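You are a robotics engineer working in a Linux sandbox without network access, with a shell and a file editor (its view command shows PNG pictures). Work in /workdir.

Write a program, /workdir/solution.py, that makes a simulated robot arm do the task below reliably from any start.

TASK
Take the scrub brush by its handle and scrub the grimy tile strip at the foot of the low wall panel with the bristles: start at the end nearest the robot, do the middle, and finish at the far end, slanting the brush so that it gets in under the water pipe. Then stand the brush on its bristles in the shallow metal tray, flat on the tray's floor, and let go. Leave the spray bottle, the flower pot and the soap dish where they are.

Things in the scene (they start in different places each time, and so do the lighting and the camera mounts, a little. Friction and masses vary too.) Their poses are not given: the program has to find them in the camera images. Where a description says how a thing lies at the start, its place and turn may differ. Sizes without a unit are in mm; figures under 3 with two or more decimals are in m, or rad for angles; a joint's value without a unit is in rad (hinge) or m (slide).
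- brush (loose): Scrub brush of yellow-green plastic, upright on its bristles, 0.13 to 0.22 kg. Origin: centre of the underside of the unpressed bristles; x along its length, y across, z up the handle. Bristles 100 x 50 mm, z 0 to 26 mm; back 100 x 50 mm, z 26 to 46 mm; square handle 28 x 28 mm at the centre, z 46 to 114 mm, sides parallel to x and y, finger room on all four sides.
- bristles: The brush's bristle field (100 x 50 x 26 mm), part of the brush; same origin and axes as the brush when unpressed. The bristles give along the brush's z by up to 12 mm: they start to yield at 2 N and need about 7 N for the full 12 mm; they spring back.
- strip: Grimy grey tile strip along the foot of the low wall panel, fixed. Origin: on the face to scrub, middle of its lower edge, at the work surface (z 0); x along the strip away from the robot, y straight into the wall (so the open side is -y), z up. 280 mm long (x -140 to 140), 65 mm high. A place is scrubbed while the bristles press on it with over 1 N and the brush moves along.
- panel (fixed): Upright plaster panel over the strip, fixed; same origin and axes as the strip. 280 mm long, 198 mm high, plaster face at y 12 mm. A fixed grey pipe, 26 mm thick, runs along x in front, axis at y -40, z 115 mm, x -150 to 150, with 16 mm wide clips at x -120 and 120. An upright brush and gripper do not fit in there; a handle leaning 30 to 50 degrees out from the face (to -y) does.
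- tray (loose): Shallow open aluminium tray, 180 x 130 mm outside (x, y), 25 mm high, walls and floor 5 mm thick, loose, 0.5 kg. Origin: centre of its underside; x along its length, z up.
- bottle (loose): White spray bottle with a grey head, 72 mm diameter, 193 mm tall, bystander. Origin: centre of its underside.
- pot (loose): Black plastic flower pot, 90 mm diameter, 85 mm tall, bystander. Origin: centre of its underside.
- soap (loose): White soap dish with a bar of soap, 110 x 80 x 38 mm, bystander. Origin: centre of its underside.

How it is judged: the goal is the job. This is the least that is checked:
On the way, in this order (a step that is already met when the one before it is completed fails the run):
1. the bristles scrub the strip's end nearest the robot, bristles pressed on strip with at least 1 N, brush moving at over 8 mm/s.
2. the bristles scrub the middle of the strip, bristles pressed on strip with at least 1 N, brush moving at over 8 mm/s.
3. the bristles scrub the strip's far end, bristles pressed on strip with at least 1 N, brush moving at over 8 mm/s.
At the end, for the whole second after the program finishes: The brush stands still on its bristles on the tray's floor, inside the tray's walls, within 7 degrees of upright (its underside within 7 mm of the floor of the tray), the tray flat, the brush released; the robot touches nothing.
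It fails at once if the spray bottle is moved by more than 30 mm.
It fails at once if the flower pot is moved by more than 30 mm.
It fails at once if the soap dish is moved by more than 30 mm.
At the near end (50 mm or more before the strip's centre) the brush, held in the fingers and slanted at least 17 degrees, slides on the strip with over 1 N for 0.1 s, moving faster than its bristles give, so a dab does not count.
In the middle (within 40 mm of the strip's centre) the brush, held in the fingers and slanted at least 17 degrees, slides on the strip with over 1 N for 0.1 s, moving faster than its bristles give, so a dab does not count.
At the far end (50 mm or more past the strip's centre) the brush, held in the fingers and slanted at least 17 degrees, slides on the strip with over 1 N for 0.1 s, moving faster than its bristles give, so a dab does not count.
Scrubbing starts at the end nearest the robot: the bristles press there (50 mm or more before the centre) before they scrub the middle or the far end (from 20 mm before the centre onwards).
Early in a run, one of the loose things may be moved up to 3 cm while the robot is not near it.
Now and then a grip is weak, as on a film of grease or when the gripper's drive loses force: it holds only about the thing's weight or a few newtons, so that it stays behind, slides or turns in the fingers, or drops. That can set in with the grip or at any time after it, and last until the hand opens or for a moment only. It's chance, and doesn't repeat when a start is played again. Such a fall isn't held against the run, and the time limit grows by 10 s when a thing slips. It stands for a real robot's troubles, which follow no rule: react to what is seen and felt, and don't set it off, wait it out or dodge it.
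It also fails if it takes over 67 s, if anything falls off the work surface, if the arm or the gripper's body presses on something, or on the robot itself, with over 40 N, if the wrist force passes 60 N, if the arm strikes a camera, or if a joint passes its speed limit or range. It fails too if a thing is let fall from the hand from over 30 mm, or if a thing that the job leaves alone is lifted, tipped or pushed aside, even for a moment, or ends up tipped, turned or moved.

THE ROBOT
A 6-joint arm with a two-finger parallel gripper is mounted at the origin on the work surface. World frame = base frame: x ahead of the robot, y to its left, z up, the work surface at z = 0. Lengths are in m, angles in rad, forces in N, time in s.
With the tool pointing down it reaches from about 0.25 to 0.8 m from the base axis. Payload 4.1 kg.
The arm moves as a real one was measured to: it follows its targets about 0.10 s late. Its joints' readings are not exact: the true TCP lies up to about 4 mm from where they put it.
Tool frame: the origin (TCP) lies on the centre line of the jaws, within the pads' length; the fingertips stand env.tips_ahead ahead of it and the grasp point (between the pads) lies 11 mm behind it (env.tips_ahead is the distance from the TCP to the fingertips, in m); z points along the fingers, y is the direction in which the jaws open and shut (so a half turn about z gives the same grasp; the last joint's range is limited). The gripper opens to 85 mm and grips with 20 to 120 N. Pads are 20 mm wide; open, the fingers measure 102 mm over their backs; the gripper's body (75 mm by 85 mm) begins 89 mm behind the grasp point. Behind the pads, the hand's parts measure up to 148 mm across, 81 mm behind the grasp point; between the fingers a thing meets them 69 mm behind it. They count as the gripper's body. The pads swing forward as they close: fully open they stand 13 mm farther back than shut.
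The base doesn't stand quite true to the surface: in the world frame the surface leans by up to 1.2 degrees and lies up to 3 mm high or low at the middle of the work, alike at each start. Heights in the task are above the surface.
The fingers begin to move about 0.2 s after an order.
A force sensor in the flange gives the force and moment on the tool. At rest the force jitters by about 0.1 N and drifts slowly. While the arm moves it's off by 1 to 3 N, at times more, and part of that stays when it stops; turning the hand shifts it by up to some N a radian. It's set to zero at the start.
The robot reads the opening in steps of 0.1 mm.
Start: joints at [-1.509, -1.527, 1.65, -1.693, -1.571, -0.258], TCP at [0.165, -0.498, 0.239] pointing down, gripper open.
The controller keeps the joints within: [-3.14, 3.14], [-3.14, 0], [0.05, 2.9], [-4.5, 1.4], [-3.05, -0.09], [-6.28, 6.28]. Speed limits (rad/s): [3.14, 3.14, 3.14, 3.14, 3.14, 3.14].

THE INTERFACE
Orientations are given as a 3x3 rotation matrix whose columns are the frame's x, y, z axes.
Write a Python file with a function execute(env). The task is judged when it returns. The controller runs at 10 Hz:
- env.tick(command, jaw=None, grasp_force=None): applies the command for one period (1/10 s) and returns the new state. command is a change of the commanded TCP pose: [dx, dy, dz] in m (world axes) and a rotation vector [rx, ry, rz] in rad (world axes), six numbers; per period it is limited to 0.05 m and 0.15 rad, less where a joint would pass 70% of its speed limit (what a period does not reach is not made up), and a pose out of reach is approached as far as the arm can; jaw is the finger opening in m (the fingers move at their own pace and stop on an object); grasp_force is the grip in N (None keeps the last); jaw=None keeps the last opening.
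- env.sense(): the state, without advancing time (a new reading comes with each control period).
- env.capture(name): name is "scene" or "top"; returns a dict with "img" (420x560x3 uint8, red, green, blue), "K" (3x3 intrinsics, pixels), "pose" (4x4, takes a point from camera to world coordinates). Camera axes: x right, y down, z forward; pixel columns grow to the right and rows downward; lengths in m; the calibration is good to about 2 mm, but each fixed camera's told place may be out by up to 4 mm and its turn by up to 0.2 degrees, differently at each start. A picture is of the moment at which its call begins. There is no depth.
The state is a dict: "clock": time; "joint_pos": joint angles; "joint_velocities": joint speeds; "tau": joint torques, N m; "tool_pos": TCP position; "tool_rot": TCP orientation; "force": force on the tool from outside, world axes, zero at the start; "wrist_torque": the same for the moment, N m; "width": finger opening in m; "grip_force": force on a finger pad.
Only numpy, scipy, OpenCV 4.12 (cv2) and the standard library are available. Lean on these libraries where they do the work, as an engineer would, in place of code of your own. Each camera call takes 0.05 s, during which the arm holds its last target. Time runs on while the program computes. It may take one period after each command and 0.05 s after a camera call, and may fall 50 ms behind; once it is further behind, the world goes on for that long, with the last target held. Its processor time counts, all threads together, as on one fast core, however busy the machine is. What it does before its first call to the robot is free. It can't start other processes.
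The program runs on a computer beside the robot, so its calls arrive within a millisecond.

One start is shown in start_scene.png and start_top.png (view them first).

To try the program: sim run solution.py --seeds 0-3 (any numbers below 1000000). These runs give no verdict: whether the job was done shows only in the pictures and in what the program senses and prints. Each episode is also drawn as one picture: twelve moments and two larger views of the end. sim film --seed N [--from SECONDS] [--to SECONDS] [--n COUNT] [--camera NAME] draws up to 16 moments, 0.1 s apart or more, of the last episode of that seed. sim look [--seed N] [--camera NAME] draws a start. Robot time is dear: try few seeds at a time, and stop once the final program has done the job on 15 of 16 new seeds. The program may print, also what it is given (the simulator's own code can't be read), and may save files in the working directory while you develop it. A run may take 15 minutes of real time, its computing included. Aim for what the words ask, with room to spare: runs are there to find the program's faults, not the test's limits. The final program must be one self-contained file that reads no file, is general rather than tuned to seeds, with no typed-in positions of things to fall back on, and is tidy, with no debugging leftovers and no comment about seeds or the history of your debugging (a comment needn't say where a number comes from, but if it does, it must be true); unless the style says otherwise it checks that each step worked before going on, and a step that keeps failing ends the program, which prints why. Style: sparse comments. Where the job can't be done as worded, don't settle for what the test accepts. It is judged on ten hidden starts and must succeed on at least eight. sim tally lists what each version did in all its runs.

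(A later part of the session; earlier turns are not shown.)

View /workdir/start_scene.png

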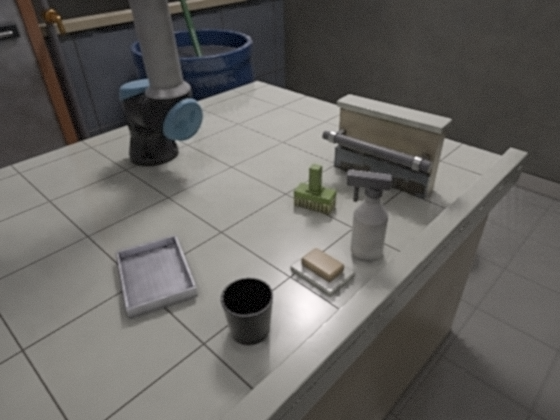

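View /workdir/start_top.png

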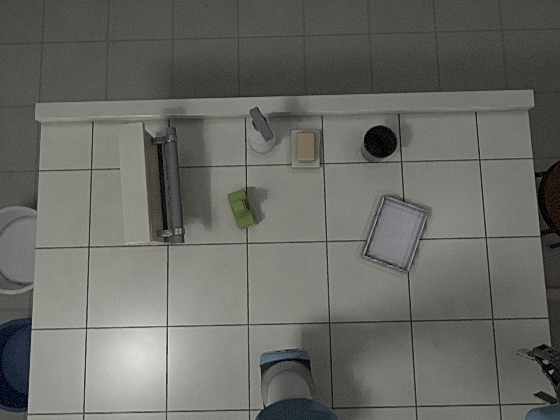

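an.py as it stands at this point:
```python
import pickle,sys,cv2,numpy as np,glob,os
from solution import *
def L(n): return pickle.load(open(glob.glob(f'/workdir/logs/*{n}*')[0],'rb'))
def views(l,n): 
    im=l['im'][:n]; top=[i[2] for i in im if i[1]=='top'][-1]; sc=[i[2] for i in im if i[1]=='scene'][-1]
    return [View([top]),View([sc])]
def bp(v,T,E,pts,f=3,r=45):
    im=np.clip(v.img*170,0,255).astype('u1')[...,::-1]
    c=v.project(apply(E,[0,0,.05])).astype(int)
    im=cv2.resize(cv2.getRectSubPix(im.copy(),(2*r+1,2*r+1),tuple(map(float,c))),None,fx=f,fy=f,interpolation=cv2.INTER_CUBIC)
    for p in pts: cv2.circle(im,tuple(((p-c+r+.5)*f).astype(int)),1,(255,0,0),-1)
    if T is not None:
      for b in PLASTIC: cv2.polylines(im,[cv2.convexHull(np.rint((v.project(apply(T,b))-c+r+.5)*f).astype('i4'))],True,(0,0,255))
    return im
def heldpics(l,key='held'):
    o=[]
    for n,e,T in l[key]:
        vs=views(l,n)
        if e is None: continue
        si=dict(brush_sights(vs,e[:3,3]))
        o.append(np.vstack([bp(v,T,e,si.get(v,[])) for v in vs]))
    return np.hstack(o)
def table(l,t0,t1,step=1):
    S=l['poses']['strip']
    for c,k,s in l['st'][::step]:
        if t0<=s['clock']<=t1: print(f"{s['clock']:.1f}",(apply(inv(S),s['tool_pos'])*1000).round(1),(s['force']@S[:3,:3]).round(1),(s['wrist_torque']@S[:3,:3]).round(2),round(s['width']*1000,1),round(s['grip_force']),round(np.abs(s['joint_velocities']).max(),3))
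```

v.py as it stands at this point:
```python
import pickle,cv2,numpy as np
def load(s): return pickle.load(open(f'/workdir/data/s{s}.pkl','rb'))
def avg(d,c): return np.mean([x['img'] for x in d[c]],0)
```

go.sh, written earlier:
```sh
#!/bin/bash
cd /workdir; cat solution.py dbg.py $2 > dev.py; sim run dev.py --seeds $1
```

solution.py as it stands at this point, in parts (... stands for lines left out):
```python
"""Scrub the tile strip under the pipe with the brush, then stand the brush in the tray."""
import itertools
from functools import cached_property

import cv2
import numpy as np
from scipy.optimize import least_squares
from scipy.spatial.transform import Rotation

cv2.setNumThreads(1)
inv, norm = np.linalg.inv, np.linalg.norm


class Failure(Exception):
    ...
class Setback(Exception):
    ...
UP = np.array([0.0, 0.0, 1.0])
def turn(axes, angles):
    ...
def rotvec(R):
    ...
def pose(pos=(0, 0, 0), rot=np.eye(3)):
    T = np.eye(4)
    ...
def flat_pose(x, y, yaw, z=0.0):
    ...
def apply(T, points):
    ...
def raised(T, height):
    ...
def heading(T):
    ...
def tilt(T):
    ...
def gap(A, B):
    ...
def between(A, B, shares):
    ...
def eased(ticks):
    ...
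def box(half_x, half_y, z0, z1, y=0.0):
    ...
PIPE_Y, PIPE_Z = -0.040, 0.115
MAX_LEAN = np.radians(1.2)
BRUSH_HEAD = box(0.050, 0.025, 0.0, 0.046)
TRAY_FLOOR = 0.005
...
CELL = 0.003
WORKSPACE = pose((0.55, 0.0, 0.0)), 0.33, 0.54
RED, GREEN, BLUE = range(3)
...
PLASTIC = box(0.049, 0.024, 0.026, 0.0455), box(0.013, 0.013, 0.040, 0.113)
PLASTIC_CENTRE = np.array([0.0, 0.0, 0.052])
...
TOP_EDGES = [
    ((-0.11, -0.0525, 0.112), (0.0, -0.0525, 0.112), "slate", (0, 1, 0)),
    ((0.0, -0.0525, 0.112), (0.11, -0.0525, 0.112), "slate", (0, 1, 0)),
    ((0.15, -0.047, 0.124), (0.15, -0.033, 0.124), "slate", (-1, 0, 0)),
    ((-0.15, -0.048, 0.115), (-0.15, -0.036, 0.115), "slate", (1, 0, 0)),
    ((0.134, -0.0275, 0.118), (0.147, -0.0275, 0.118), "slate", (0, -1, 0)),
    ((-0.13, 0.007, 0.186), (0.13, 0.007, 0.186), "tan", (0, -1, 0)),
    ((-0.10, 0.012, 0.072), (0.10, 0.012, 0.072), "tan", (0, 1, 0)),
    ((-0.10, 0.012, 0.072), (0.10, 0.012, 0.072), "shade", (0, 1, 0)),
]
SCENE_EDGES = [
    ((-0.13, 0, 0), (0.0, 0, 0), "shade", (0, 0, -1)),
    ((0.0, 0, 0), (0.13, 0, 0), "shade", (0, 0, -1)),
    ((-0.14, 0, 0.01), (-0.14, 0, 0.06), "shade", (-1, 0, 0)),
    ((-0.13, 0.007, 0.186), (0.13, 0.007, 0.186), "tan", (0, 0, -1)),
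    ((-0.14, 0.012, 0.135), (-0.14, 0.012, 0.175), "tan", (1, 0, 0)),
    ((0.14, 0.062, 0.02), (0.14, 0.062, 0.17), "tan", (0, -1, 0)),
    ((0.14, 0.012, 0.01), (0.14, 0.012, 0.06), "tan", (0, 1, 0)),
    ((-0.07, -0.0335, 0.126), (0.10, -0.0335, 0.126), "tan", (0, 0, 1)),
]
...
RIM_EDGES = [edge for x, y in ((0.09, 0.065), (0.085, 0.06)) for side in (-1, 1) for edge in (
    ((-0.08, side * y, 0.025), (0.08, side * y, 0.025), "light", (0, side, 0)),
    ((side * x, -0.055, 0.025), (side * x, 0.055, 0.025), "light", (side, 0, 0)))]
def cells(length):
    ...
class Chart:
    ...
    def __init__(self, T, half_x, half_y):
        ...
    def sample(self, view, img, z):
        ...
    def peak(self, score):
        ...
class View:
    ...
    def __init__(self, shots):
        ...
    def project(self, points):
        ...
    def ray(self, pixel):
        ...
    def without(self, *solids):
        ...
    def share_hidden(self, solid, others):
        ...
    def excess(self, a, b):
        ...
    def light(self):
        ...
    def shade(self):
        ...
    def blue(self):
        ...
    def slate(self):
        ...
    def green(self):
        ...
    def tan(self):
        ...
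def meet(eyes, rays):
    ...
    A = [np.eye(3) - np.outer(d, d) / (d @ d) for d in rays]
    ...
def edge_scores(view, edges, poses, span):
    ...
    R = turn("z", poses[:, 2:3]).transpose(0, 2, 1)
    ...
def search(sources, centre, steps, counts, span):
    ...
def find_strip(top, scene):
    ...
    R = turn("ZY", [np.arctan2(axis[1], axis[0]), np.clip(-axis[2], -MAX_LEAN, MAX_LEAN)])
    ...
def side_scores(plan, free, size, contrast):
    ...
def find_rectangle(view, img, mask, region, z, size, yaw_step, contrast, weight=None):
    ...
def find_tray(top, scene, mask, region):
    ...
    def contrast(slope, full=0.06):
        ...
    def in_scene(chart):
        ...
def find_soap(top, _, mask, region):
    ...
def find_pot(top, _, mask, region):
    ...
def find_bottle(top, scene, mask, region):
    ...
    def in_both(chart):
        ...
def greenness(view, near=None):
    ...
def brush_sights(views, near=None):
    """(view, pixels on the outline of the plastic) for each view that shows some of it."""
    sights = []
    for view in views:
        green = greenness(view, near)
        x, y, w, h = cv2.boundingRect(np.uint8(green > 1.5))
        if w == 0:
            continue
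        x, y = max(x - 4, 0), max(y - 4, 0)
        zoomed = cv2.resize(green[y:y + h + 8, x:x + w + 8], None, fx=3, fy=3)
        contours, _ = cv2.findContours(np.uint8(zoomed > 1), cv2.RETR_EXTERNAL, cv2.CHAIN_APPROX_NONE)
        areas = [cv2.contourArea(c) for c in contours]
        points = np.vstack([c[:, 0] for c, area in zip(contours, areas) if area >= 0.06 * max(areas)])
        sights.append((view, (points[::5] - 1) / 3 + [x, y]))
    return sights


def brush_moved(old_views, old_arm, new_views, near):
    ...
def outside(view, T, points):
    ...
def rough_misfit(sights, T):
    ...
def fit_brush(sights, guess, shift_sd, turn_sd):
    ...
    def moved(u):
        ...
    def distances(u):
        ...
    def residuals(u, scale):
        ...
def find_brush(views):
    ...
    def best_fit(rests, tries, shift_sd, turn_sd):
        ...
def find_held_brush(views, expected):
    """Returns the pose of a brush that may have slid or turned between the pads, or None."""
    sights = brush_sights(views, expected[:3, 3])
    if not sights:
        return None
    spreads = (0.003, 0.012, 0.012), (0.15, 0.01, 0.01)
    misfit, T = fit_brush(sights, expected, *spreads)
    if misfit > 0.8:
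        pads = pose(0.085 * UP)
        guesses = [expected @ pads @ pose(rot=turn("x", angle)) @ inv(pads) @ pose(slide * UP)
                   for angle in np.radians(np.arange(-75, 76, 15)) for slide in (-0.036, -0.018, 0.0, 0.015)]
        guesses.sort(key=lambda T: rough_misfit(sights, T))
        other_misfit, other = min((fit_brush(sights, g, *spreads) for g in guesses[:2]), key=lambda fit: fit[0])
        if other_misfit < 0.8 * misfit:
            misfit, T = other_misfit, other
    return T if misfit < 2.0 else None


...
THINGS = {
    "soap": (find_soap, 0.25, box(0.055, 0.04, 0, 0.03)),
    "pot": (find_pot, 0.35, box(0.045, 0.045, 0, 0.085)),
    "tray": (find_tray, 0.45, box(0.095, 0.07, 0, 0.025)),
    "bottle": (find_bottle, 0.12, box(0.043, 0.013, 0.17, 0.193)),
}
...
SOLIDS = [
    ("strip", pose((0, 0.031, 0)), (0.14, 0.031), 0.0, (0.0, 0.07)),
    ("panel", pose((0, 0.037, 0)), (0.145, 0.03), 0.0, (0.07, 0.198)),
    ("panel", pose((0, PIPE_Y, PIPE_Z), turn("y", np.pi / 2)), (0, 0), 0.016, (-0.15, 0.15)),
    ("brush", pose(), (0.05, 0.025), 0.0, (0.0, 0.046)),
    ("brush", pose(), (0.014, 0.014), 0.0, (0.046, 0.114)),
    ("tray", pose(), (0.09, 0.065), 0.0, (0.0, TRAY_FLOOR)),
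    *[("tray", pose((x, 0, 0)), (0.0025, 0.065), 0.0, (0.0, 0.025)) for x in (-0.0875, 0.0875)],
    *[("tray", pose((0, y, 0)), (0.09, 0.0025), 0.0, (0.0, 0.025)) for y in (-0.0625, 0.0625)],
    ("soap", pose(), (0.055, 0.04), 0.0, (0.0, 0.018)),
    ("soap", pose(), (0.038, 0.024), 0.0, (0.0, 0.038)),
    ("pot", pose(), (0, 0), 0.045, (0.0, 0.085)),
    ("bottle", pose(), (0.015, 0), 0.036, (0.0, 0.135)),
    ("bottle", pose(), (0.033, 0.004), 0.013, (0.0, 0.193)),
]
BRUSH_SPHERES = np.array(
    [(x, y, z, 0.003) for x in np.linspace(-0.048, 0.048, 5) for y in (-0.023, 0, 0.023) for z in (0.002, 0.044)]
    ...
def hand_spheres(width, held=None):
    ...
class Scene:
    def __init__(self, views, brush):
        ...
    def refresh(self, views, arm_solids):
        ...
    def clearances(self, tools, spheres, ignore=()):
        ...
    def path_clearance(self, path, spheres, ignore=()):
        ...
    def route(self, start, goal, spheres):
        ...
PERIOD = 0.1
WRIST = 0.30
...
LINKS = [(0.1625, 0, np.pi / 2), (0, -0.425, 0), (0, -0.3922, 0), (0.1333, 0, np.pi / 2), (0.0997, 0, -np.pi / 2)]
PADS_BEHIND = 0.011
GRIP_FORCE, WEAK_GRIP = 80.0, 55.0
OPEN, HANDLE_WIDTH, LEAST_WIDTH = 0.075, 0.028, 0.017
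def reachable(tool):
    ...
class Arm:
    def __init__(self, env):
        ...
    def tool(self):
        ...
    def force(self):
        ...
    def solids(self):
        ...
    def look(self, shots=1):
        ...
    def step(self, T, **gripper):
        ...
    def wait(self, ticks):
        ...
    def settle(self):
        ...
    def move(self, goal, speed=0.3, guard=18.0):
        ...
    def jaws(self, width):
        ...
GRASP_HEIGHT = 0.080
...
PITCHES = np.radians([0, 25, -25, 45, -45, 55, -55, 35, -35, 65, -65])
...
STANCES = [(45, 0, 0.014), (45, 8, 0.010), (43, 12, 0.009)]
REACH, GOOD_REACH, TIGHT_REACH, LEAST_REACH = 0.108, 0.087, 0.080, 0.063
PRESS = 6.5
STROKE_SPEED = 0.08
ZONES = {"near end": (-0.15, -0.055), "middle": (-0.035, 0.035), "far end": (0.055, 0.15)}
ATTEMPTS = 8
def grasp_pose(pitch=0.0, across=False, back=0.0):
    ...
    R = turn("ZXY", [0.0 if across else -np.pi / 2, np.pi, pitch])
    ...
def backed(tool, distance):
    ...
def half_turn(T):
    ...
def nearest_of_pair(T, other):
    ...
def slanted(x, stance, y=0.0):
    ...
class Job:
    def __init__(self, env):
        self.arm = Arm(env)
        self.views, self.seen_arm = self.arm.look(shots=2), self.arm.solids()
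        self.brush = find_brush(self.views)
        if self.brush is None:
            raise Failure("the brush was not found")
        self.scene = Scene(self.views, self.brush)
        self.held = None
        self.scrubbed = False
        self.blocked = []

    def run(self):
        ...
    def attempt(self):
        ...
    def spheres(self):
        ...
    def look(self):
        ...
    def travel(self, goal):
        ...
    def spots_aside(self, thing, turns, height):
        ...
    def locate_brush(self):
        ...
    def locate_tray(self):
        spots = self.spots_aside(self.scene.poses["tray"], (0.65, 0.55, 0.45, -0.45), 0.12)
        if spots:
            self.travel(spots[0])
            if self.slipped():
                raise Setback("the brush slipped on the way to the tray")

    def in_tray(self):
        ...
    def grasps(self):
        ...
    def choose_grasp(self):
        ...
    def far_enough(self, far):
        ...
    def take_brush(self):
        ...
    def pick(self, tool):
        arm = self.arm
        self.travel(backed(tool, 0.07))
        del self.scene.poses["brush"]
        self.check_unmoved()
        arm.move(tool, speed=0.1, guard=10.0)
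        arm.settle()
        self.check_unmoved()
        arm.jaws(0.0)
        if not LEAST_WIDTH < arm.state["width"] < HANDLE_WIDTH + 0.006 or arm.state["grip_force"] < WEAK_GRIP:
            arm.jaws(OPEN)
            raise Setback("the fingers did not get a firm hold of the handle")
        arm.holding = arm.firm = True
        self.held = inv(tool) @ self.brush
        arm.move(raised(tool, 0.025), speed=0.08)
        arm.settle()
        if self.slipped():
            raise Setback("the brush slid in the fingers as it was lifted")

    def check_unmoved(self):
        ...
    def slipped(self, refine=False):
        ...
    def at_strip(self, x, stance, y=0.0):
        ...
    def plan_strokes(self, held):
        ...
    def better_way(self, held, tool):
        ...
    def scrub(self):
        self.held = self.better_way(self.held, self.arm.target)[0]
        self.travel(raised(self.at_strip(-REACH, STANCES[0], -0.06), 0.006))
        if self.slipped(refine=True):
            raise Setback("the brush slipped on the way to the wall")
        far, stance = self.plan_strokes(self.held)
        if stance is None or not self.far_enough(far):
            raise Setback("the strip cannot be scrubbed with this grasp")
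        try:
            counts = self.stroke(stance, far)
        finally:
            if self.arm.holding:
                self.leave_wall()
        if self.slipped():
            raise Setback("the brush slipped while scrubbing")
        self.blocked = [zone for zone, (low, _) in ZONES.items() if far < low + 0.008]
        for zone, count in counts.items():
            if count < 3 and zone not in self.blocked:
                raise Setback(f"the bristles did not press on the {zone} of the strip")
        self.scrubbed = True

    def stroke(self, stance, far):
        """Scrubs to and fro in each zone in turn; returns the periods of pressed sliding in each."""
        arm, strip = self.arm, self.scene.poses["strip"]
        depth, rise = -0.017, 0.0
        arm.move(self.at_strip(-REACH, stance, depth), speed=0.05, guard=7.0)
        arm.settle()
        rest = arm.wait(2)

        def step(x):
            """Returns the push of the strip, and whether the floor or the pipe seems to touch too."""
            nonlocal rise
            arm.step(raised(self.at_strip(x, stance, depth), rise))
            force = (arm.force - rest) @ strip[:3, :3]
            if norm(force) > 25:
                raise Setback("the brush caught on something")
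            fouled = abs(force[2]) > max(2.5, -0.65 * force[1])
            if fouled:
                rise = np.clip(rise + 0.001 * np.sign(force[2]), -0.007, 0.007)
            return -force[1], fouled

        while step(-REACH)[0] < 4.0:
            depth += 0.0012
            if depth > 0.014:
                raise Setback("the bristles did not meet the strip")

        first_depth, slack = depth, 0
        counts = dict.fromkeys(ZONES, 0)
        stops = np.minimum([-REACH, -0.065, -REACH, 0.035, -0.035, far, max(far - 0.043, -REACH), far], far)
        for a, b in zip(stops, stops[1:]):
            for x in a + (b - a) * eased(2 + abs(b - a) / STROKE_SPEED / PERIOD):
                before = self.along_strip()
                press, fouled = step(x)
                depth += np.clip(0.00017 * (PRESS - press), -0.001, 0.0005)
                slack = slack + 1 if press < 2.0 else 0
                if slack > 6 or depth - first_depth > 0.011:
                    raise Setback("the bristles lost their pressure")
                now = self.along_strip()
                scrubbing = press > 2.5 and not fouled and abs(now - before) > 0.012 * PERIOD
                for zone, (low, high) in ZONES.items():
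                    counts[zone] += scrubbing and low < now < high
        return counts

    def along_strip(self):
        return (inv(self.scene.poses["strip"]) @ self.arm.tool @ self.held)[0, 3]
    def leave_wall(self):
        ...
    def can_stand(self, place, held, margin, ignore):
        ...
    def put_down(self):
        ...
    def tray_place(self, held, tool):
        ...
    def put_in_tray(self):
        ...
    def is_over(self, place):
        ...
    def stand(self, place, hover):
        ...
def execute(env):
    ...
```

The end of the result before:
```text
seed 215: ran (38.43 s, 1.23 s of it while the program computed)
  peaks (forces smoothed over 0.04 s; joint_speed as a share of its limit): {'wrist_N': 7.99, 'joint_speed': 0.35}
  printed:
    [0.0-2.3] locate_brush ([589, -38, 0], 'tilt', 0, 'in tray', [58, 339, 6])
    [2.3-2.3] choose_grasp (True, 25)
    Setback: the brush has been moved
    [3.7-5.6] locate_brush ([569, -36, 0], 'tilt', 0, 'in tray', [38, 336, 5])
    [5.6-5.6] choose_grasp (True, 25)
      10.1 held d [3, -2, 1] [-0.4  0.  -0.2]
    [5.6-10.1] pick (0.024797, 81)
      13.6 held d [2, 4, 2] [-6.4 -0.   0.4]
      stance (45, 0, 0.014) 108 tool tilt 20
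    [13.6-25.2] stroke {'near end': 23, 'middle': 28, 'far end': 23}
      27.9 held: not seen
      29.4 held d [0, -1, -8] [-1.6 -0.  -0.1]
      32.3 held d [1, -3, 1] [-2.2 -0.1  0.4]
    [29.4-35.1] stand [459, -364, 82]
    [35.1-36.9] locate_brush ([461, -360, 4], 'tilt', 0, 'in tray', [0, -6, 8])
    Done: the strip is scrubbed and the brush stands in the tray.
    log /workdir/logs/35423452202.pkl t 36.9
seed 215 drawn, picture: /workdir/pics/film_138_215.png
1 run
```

```bash
cd /workdir && python3 - <<'E'
from an import *
l=L('35423452202'); cv2.imwrite('m1.png',heldpics(l))
E
```

View /workdir/m1.png

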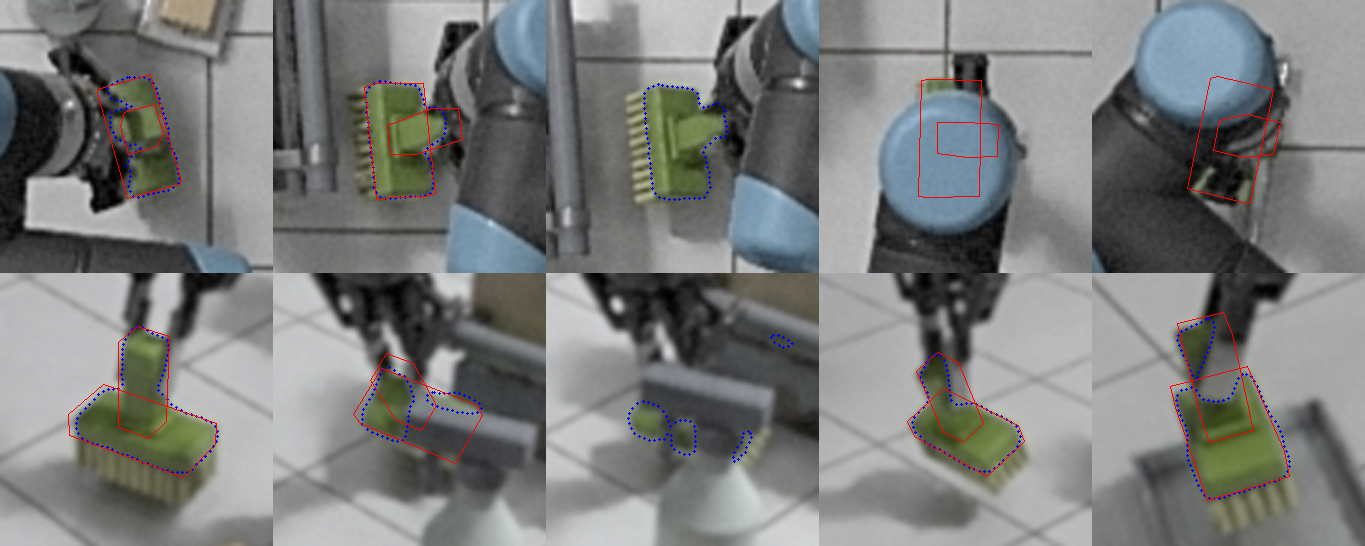

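```bash
cd /workdir && cat > t19.py <<'E'
from an import *
from multiprocessing import Pool
LOGS=sorted(glob.glob('logs/*'),key=os.path.getmtime)
def lev(view,near):
    T, hx, hy = WORKSPACE
    region = apply(T, box(hx + 0.03, hy, 0, 0)) if near is None else near + box(0.11, 0.11, -0.11, 0.11)
    g = view.green * (1 - view.without(region)); p=g[g>.05]; return g,len(p),(np.percentile(p,70) if len(p) else 0)
def one(f):
    l=pickle.load(open(f,'rb')); out=[]
    for n,e,T in l.get('held',[]):
        for k,v in enumerate(views(l,n)):
            g,cnt,p=lev(v,e[:3,3]); E=T if T is not None else e
            m=cv2.erode(v.without(apply(E,BRUSH_HEAD),apply(E,PLASTIC[1])),np.ones((13,13),'u1'))
            out.append((f[5:11],n,k,cnt,p,(g*m).max(),g.max()))
    return out
if __name__=='__main__':
    R=[x for o in Pool(4).map(one,LOGS) for x in o]
    for k in (0,1):
        A=np.array([r[3:] for r in R if r[2]==k]); big=A[A[:,0]>300]
        print('cam',k,len(A),'level when well seen',np.percentile(big[:,1],[0,1,5,50,100]).round(3),'stray max',np.percentile(A[:,2],[50,90,99,100]).round(3))
    for r in sorted([r for r in R if r[3]>40],key=lambda r:r[4])[:25]: print(r[:4],np.round(r[4:],3))
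E
OMP_NUM_THREADS=1 python3 t19.py
```

```text
cam 0 238 level when well seen [0.077 0.077 0.084 0.1   0.124] stray max [0.014 0.023 0.039 0.041]
cam 1 238 level when well seen [0.062 0.072 0.077 0.111 0.144] stray max [0.014 0.029 0.042 0.127]
('564363', 20, 1, 171) [0.061 0.01  0.076]
('519194', 16, 0, 56) [0.062 0.01  0.067]
('474233', 18, 1, 411) [0.062 0.008 0.073]
('901160', 20, 0, 48) [0.062 0.008 0.068]
('901160', 12, 0, 64) [0.063 0.012 0.077]
('804048', 12, 0, 51) [0.068 0.008 0.083]
('184093', 12, 0, 58) [0.068 0.005 0.079]
('184093', 20, 0, 57) [0.068 0.006 0.078]
('513955', 14, 1, 344) [0.07  0.009 0.082]
('677138', 24, 0, 57) [0.07  0.015 0.092]
('804048', 18, 0, 63) [0.071 0.007 0.087]
('948789', 22, 0, 94) [0.071 0.006 0.085]
('474233', 12, 1, 529) [0.071 0.008 0.084]
('596719', 24, 0, 172) [0.071 0.007 0.086]
('513955', 40, 1, 373) [0.072 0.01  0.083]
('474233', 18, 0, 62) [0.072 0.011 0.092]
('901160', 20, 1, 657) [0.072 0.013 0.085]
('948789', 32, 0, 91) [0.072 0.006 0.082]
('901160', 12, 1, 635) [0.072 0.011 0.083]
('150340', 28, 1, 690) [0.073 0.004 0.084]
('948596', 12, 0, 188) [0.073 0.006 0.092]
('506826', 18, 0, 99) [0.074 0.007 0.092]
('901160', 28, 1, 479) [0.074 0.016 0.093]
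('901160', 34, 0, 63) [0.074 0.006 0.093]
('337545', 22, 1, 437) [0.075 0.019 0.085]
```

```bash
cd /workdir && cp solution.py v_second8.py && python3 - <<'E'
s=open('solution.py').read()
old='''        green = greenness(view, near)
        x, y, w, h = cv2.boundingRect(np.uint8(green > 1.5))
        if w == 0:
            continue
        x, y = max(x - 4, 0), max(y - 4, 0)
        zoomed = cv2.resize(green[y:y + h + 8, x:x + w + 8], None, fx=3, fy=3)
        contours, _ = cv2.findContours(np.uint8(zoomed > 1), cv2.RETR_EXTERNAL, cv2.CHAIN_APPROX_NONE)
'''
new='''        green = greenness(view, near)
        x, y, w, h = cv2.boundingRect(np.uint8(green > 1.5))
        if green.max() < 2.4:
            continue
        x, y = max(x - 4, 0), max(y - 4, 0)
        zoomed = cv2.resize(green[y:y + h + 8, x:x + w + 8], None, fx=3, fy=3)
        plastic = binary_propagation(zoomed > 2.1, mask=zoomed > 1)  # Leaves out faint specks.
        contours, _ = cv2.findContours(np.uint8(plastic), cv2.RETR_EXTERNAL, cv2.CHAIN_APPROX_NONE)
'''
assert old in s; s=s.replace(old,new)
s=s.replace('from scipy.optimize','from scipy.ndimage import binary_propagation\nfrom scipy.optimize')
open('solution.py','w').write(s)
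E
cat > t20.py <<'E'
from an import *
from multiprocessing import Pool
LOGS=sorted(glob.glob('logs/*'),key=os.path.getmtime)
def one(f):
    l=pickle.load(open(f,'rb')); out=[]
    for n,e,T0 in l.get('held',[]):
        vs=views(l,n); si=brush_sights(vs,e[:3,3])
        if not si: out.append((f[5:11],n,-1,-1,0,0,0,0)); continue
        T=find_held_brush(vs,e); m0,_=fit_brush(si,e,(.003,.004,.004),(.01,.01,.01)); m1,_=fit_brush(si,e,(0.003, 0.012, 0.012), (0.15, 0.01, 0.01))
        if T is None: out.append((f[5:11],n,-2,-2,m0,m1,0,0)); continue
        d=lambda T:(norm(apply(T,PLASTIC_CENTRE)-apply(e,PLASTIC_CENTRE))*1000,np.degrees(gap(e,T)[1]))
        out.append((f[5:11],n,*d(T),m0,m1,*(d(T0) if T0 is not None else (-2,-2))))
    return out
if __name__=='__main__':
    R=[x for o in Pool(4).map(one,LOGS) for x in o]; print(len(R))
    for r in R:
        if r[2]<0 or r[2]>8.5 or r[3]>5.5 or r[6]<0 or r[6]>12 or r[7]>8: print(r[0],r[1],'shift %.0f ang %.1f rigid %.2f free %.2f | was %.0f %.1f'%r[2:])
E
OMP_NUM_THREADS=1 python3 t20.py
```

```text
238
337545 12 shift 11 ang 1.3 rigid 0.46 free 0.44 | was 11 1.2
143401 10 shift 14 ang 4.4 rigid 1.11 free 1.20 | was 12 1.5
143401 12 shift 11 ang 0.9 rigid 0.49 free 0.48 | was 11 0.8
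150340 10 shift 9 ang 2.3 rigid 0.96 free 0.85 | was 9 5.2
150340 12 shift 14 ang 3.3 rigid 0.69 free 0.71 | was 15 0.9
473378 18 shift 8 ang 6.5 rigid 1.03 free 1.07 | was 8 6.5
476246 16 shift 3 ang 6.0 rigid 0.87 free 0.69 | was 3 6.0
504708 14 shift 4 ang 6.1 rigid 0.79 free 0.69 | was 4 6.1
504708 18 shift 9 ang 8.6 rigid 0.82 free 0.73 | was 9 8.6
506826 16 shift 6 ang 0.9 rigid 0.80 free 0.81 | was -2 -2.0
506826 20 shift 10 ang 3.4 rigid 1.32 free 1.20 | was 10 3.4
519194 12 shift 9 ang 3.0 rigid 0.89 free 0.87 | was 9 3.0
519194 14 shift 19 ang 4.1 rigid 0.78 free 0.72 | was 19 4.1
519194 16 shift 23 ang 0.4 rigid 0.85 free 0.75 | was 23 0.4
519194 24 shift 11 ang 3.6 rigid 0.88 free 0.87 | was 11 3.6
557404 14 shift 9 ang 5.4 rigid 0.76 free 0.71 | was 9 5.4
557404 18 shift 7 ang 7.3 rigid 0.95 free 0.85 | was 7 7.3
557404 20 shift 9 ang 3.6 rigid 0.92 free 0.90 | was 9 3.6
615141 16 shift 6 ang 7.2 rigid 0.84 free 0.69 | was 6 7.2
615141 18 shift 20 ang 5.6 rigid 0.72 free 0.59 | was 20 6.3
615141 20 shift 20 ang 3.6 rigid 0.71 free 0.66 | was 20 3.6
615141 36 shift 4 ang 5.8 rigid 0.97 free 0.94 | was 4 5.8
983407 14 shift 9 ang 3.1 rigid 0.66 free 0.65 | was 9 3.1
513955 30 shift 2 ang 7.2 rigid 0.89 free 0.78 | was 2 7.2
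513955 44 shift 7 ang 5.7 rigid 0.82 free 0.91 | was 7 5.7
729336 16 shift 17 ang 12.3 rigid 1.45 free 0.59 | was 17 12.3
895209 14 shift -2 ang -2.0 rigid 2.82 free 2.63 | was 0 0.0
895209 22 shift 4 ang 7.1 rigid 0.59 free 0.63 | was 3 4.0
901160 32 shift 4 ang 7.2 rigid 0.94 free 0.92 | was 4 7.2
901160 36 shift 9 ang 1.2 rigid 0.92 free 0.91 | was 9 1.2
318489 16 shift 12 ang 5.0 rigid 0.57 free 0.55 | was 12 5.0
318489 18 shift 14 ang 0.2 rigid 0.50 free 0.44 | was 14 0.2
184093 24 shift 16 ang 5.4 rigid 0.71 free 0.62 | was 16 5.4
184093 26 shift 3 ang 6.9 rigid 0.85 free 0.81 | was 3 6.9
146412 28 shift 8 ang 1.2 rigid 0.79 free 0.80 | was 12 1.1
200027 26 shift 9 ang 1.5 rigid 0.69 free 0.74 | was 9 1.5
406960 18 shift 3 ang 8.9 rigid 1.28 free 1.04 | was 3 8.9
354234 18 shift 5 ang 6.4 rigid 1.02 free 1.02 | was 5 6.4
354234 20 shift 6 ang 15.5 rigid 0.88 free 0.73 | was -2 -2.0
```

```bash
cd /workdir && python3 - <<'E'
s=open('solution.py').read()
a=s.index('    spreads = (0.003, 0.012, 0.012), (0.15, 0.01, 0.01)\n'); b=s.index('    return T if misfit < 2.0 else None')
new='''    shift_sd = 0.003, 0.012, 0.012
    misfit, T = fit_brush(sights, expected, shift_sd, 0.01)
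    if misfit > 0.7:
        pads = pose(0.085 * UP)
        guesses = [expected @ pads @ pose(rot=turn("x", angle)) @ inv(pads) @ pose(slide * UP)
                   for angle in np.radians(np.arange(-75, 76, 15)) for slide in (-0.036, -0.018, 0.0, 0.015)]
        guesses.sort(key=lambda T: rough_misfit(sights, T))
        turned_misfit, turned = min((fit_brush(sights, g, shift_sd, (0.15, 0.01, 0.01)) for g in guesses[:2]),
                                    key=lambda fit: fit[0])
        # A partly hidden outline always fits a little better if it may turn.
        if turned_misfit < 0.75 * misfit:
            misfit, T = turned_misfit, turned
'''
open('solution.py','w').write(s[:a]+new+s[b:])
E
cat > t21.py <<'E'
from an import *
import v_second8 as old, solution as new, time
from multiprocessing import Pool
LOGS=sorted(glob.glob('logs/*'),key=os.path.getmtime)
pads=pose(.085*UP)
CASES=[(0,0),(15,0),(-15,0),(25,0),(-25,0),(45,0),(-45,0),(0,.022)]
def d(e,T): return (-1,-1) if T is None else (norm(apply(T,PLASTIC_CENTRE)-apply(e,PLASTIC_CENTRE))*1000,np.degrees(gap(e,T)[1]))
def one(f):
    l=pickle.load(open(f,'rb')); out=[]
    for n,e,T0 in l.get('held',[]):
        vs=views(l,n); row=[]
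        for a,sl in CASES:
            E=e@pads@pose(rot=turn('x',np.radians(a)))@inv(pads)@pose(sl*UP); r=[]
            for m in (old,new):
                t=time.process_time(); T=m.find_held_brush(vs,E); r.append((*d(E,T),*d(e,T),time.process_time()-t))
            row.append(r)
        out.append((f[5:11],n,np.array(row)))
    return out
if __name__=='__main__':
    R=[x for o in Pool(4).map(one,LOGS) for x in o]; A=np.array([r[2] for r in R])
    al=(A[...,0]>15)|(A[...,1]>10)
    for i,c in enumerate(CASES): print(c,'alarm old/new',al[:,i].mean(0).round(3),'unseen',(A[:,i,:,0]<0).sum(0),'ang err 90%',np.percentile(A[:,i,:,3],90,axis=0).round(1),'t',A[:,i,:,4].mean(0).round(3))
    for r,x in zip(R,A[:,0]):
        if x[:,0].max()>11 or x[:,1].max()>8 or x[1,1]>4 or x[:,0].min()<0: print(r[0],r[1],'old',x[0,:2].round(1),'new',x[1,:2].round(1))
E
time OMP_NUM_THREADS=1 python3 t21.py
```

```text
(0, 0) alarm old/new [0.025 0.025] unseen [3 1] ang err 90% [4.5 0.7] t [0.095 0.109]
(15, 0) alarm old/new [0.887 0.752] unseen [2 1] ang err 90% [ 6.5 14.9] t [0.101 0.145]
(-15, 0) alarm old/new [0.908 0.807] unseen [3 1] ang err 90% [ 5.2 14.5] t [0.098 0.156]
(25, 0) alarm old/new [0.983 0.996] unseen [2 0] ang err 90% [12.7 24. ] t [0.114 0.161]
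(-25, 0) alarm old/new [0.987 0.996] unseen [3 1] ang err 90% [6.1 5.7] t [0.104 0.163]
(45, 0) alarm old/new [0.992 1.   ] unseen [2 0] ang err 90% [15.3  5.5] t [0.129 0.167]
(-45, 0) alarm old/new [0.987 0.996] unseen [3 1] ang err 90% [7.6 4.8] t [0.151 0.167]
(0, 0.022) alarm old/new [0.962 0.966] unseen [3 1] ang err 90% [4.7 0.6] t [0.102 0.115]
143401 10 old [13.5  4.4] new [11.8  0.4]
150340 12 old [13.8  3.3] new [14.7  0.6]
504708 18 old [8.5 8.6] new [6.7 0.7]
506826 16 old [-1. -1.] new [6.  0.4]
506826 20 old [10.5  3.4] new [11.1  0.6]
519194 14 old [18.9  4.1] new [19.5  0.2]
519194 16 old [23.   0.4] new [23.1  0.3]
615141 18 old [20.3  6.3] new [20.2  0.6]
615141 20 old [20.4  3.6] new [21.   0.2]
729336 16 old [17.4 12.3] new [17.5 12.5]
895209 14 old [-1. -1.] new [-1. -1.]
318489 16 old [11.8  5. ] new [13.3  0.7]
318489 18 old [14.5  0.2] new [14.5  0.2]
184093 24 old [15.8  5.4] new [17.5  0.5]
146412 28 old [12.   1.1] new [7.5 0.1]
406960 18 old [3.2 8.9] new [5.3 0.2]
354234 20 old [-1. -1.] new [8.2 0.4]

real	2m15.505s
user	8m17.797s
sys	0m1.320s
```

```bash
cd /workdir && python3 - <<'E'
s=open('solution.py').read()
old='''        # A partly hidden outline always fits a little better if it may turn.
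        if turned_misfit < 0.75 * misfit:
'''
new='''        # A partly hidden outline fits a little better if it may turn, even when nothing has moved.
        if turned_misfit < misfit * (0.75 if gap(expected, T)[0] < 0.012 else 1.0):
'''
assert old in s; s=s.replace(old,new)
old='''        if self.slipped():
            raise Setback("the brush slipped while scrubbing")
'''
new='''        before = self.held
        if self.slipped() and gap(before, self.held)[1] > np.radians(20):
            raise Setback("the brush turned in the fingers while scrubbing")
'''
assert old in s; s=s.replace(old,new)
open('solution.py','w').write(s)
E
OMP_NUM_THREADS=1 python3 t21.py
cat > t22.py <<'E'
from an import *
import v_second8 as old, solution as new
from v import load
from multiprocessing import Pool
LOGS=sorted(glob.glob('logs/*'),key=os.path.getmtime)
def cmp(vs,tag):
    A,B=old.find_brush(vs),new.find_brush(vs)
    if A is None or B is None: return tag,(A is None,B is None),9,9
    return tag,None,gap(A,B)[0]*1000,np.degrees(min(gap(A,B)[1],gap(A,half_turn(B))[1]))
def one(f):
    if isinstance(f,int): d=load(f); return [cmp([View(d['top'][:2]),View(d['scene'][:2])],f)]
    l=pickle.load(open(f,'rb')); return [cmp(views(l,n),(f[5:11],n)) for n,_,_ in l.get('free',[])]
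R=[x for o in Pool(4).map(one,LOGS+list(range(82))) for x in o]; print(len(R))
for r in R:
    if r[2]>1 or r[3]>1: print(r)
E
OMP_NUM_THREADS=1 python3 t22.py
```

```text
(0, 0) alarm old/new [0.025 0.025] unseen [3 1] ang err 90% [4.5 0.7] t [0.122 0.142]
(15, 0) alarm old/new [0.887 0.828] unseen [2 1] ang err 90% [ 6.5 14.8] t [0.128 0.184]
(-15, 0) alarm old/new [0.908 0.84 ] unseen [3 1] ang err 90% [ 5.2 14.2] t [0.124 0.196]
(25, 0) alarm old/new [0.983 1.   ] unseen [2 0] ang err 90% [12.7  5.1] t [0.143 0.203]
(-25, 0) alarm old/new [0.987 0.996] unseen [3 1] ang err 90% [6.1 4.9] t [0.132 0.207]
(45, 0) alarm old/new [0.992 1.   ] unseen [2 0] ang err 90% [15.3  4.8] t [0.165 0.216]
(-45, 0) alarm old/new [0.987 0.996] unseen [3 1] ang err 90% [7.6 4.8] t [0.195 0.213]
(0, 0.022) alarm old/new [0.962 0.979] unseen [3 1] ang err 90% [4.7 3.8] t [0.129 0.149]
143401 10 old [13.5  4.4] new [11.8  0.4]
150340 12 old [13.8  3.3] new [14.7  0.6]
504708 18 old [8.5 8.6] new [6.7 0.7]
506826 16 old [-1. -1.] new [6.  0.4]
506826 20 old [10.5  3.4] new [11.1  0.6]
519194 14 old [18.9  4.1] new [19.   4.8]
519194 16 old [23.   0.4] new [23.1  0.3]
615141 18 old [20.3  6.3] new [20.2  0.6]
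615141 20 old [20.4  3.6] new [21.   0.2]
729336 16 old [17.4 12.3] new [17.5 12.5]
895209 14 old [-1. -1.] new [-1. -1.]
318489 16 old [11.8  5. ] new [13.3  0.7]
318489 18 old [14.5  0.2] new [14.5  0.2]
184093 24 old [15.8  5.4] new [17.5  0.5]
146412 28 old [12.   1.1] new [7.5 0.1]
406960 18 old [3.2 8.9] new [5.3 0.2]
354234 20 old [-1. -1.] new [8.2 0.4]
232
```

```bash
cd /workdir && python3 - <<'E'
s=open('solution.py').read()
a=s.index('        try:\n            counts = self.stroke(stance, far)'); b=s.index('    def stroke(self')
s=s[:a]+'''        self.blocked = [zone for zone, (low, _) in ZONES.items() if far < low + 0.008]
        try:
            for zone, count in self.stroke(stance, far).items():
                if count < 3 and zone not in self.blocked:
                    raise Setback(f"the bristles did not press on the {zone} of the strip")
            self.scrubbed = True
        finally:
            if self.arm.holding:
                self.leave_wall()
        before = self.held
        if self.slipped() and gap(before, self.held)[1] > np.radians(20):
            self.scrubbed = False
            raise Setback("the brush turned in the fingers while scrubbing")

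'''+s[b:]
def rep(o,n):
    global s
    assert s.count(o)==1,o; s=s.replace(o,n)
rep('''        """Scrubs to and fro in each zone in turn; returns the periods of pressed sliding in each."""
''','''        """Scrubs to and fro in each zone in turn; returns the periods of pressed sliding in each.

        After an interruption, the part already done is only passed over once.
        """
''')
rep('''        stops = np.minimum([-REACH, -0.065, -REACH, 0.035, -0.035, far, max(far - 0.043, -REACH), far], far)
        for a, b in zip(stops, stops[1:]):
''','''        stops = np.clip([-0.065, -REACH, 0.035, -0.035, far, far - 0.043, far][self.strokes_done:], -REACH, far)
        for a, b in zip([-REACH, *stops], stops):
''')
rep('''                    counts[zone] += scrubbing and low < now < high
        return counts
''','''                    counts[zone] += scrubbing and low < now < high
            self.strokes_done += 1
        self.strokes_done = 0
        return counts
''')
rep('''        self.scrubbed = False
        self.blocked = []
''','''        self.strokes_done = 0
        self.scrubbed = False
        self.blocked = []
''')
open('solution.py','w').write(s)
E
cat ia.py; cat > ie.py <<'E'
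_S={'n':0}
def _inject(s,k):
    j=_L.get('job')
    if j is not None and getattr(j,'strokes_done',0)==5 and not _S['n']:
        _S['n']=1; print('inject weak',s.t); return dict(k,grasp_force=30.0,jaw=0.0)
    return k
E
./go.sh 215 ie.py 2>&1 | tail -42
```

```text

import random as _rd
_PLAN={}
def _arm(cls,name):
    f=getattr(cls,name)
    def g(self,*a,**k):
        if name==_WHERE and not _PLAN:
            _PLAN['t']=_E.t+_rd.uniform(*_DELAY); print('  inject',_WHERE,round(_PLAN['t'],1))
        return f(self,*a,**k)
    setattr(cls,name,g)
for _n in ('scrub','stroke','locate_tray','put_in_tray'): _arm(Job,_n)
def _inject(s,k):
    if _PLAN and s.t>=_PLAN['t']:
        n=_PLAN['n']=_PLAN.get('n',0)+1
        if n==1: return dict(jaw=_JAW)
        if n==1+_TICKS: return dict(jaw=0.0)
    return k
_st=Arm.step
def _step(self,T,**g):
    if 0<_PLAN.get('n',0)<8 and _GREASE: 
        f=self.firm; self.firm=False; _st(self,T,**g); self.firm=f and self.holding
    else: _st(self,T,**g)
Arm.step=_step
_WHERE,_DELAY,_JAW,_TICKS,_GREASE='stroke',(3,10),0.036,3,True
seed 215: ran (37.48 s, 1.28 s of it while the program computed)
  peaks (forces smoothed over 0.04 s; joint_speed as a share of its limit): {'wrist_N': 8.4, 'joint_speed': 0.35}
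  printed:
    [0.0-2.4] locate_brush ([589, -38, 0], 'tilt', 0, 'in tray', [58, 339, 5])
    [2.4-2.4] choose_grasp (True, 25)
    Setback: the brush has been moved
    [3.8-5.7] locate_brush ([568, -37, 0], 'tilt', 0, 'in tray', [38, 336, 5])
    [5.7-5.7] choose_grasp (True, 25)
      10.2 held d [3, -1, 1] [-0.   0.  -0.2]
    [5.7-10.2] pick (0.024797, 81)
      12.8 held d [2, 2, 1] [-0.   0.1  0.5]
      stance (45, 0, 0.014) 108 tool tilt 20
    inject weak 22.7667
    [12.8-24.4] stroke {'near end': 23, 'middle': 28, 'far end': 23}
      27.1 held d [1, -3, -3] [-0.1  0.5  0.1]
      28.5 held d [0, 0, -7] [-0.1 -0.  -0.1]
      31.3 held d [1, -1, 1] [-0.5 -0.1  0.1]
    [28.5-34.1] stand [460, -362, 83]
    [34.1-35.9] locate_brush ([462, -357, 4], 'tilt', 0, 'in tray', [-1, -1, 10])
    Done: the strip is scrubbed and the brush stands in the tray.
    log /workdir/logs/530261118535.pkl t 35.9
seed 215 drawn, picture: /workdir/pics/film_139_215.png
1 run
```

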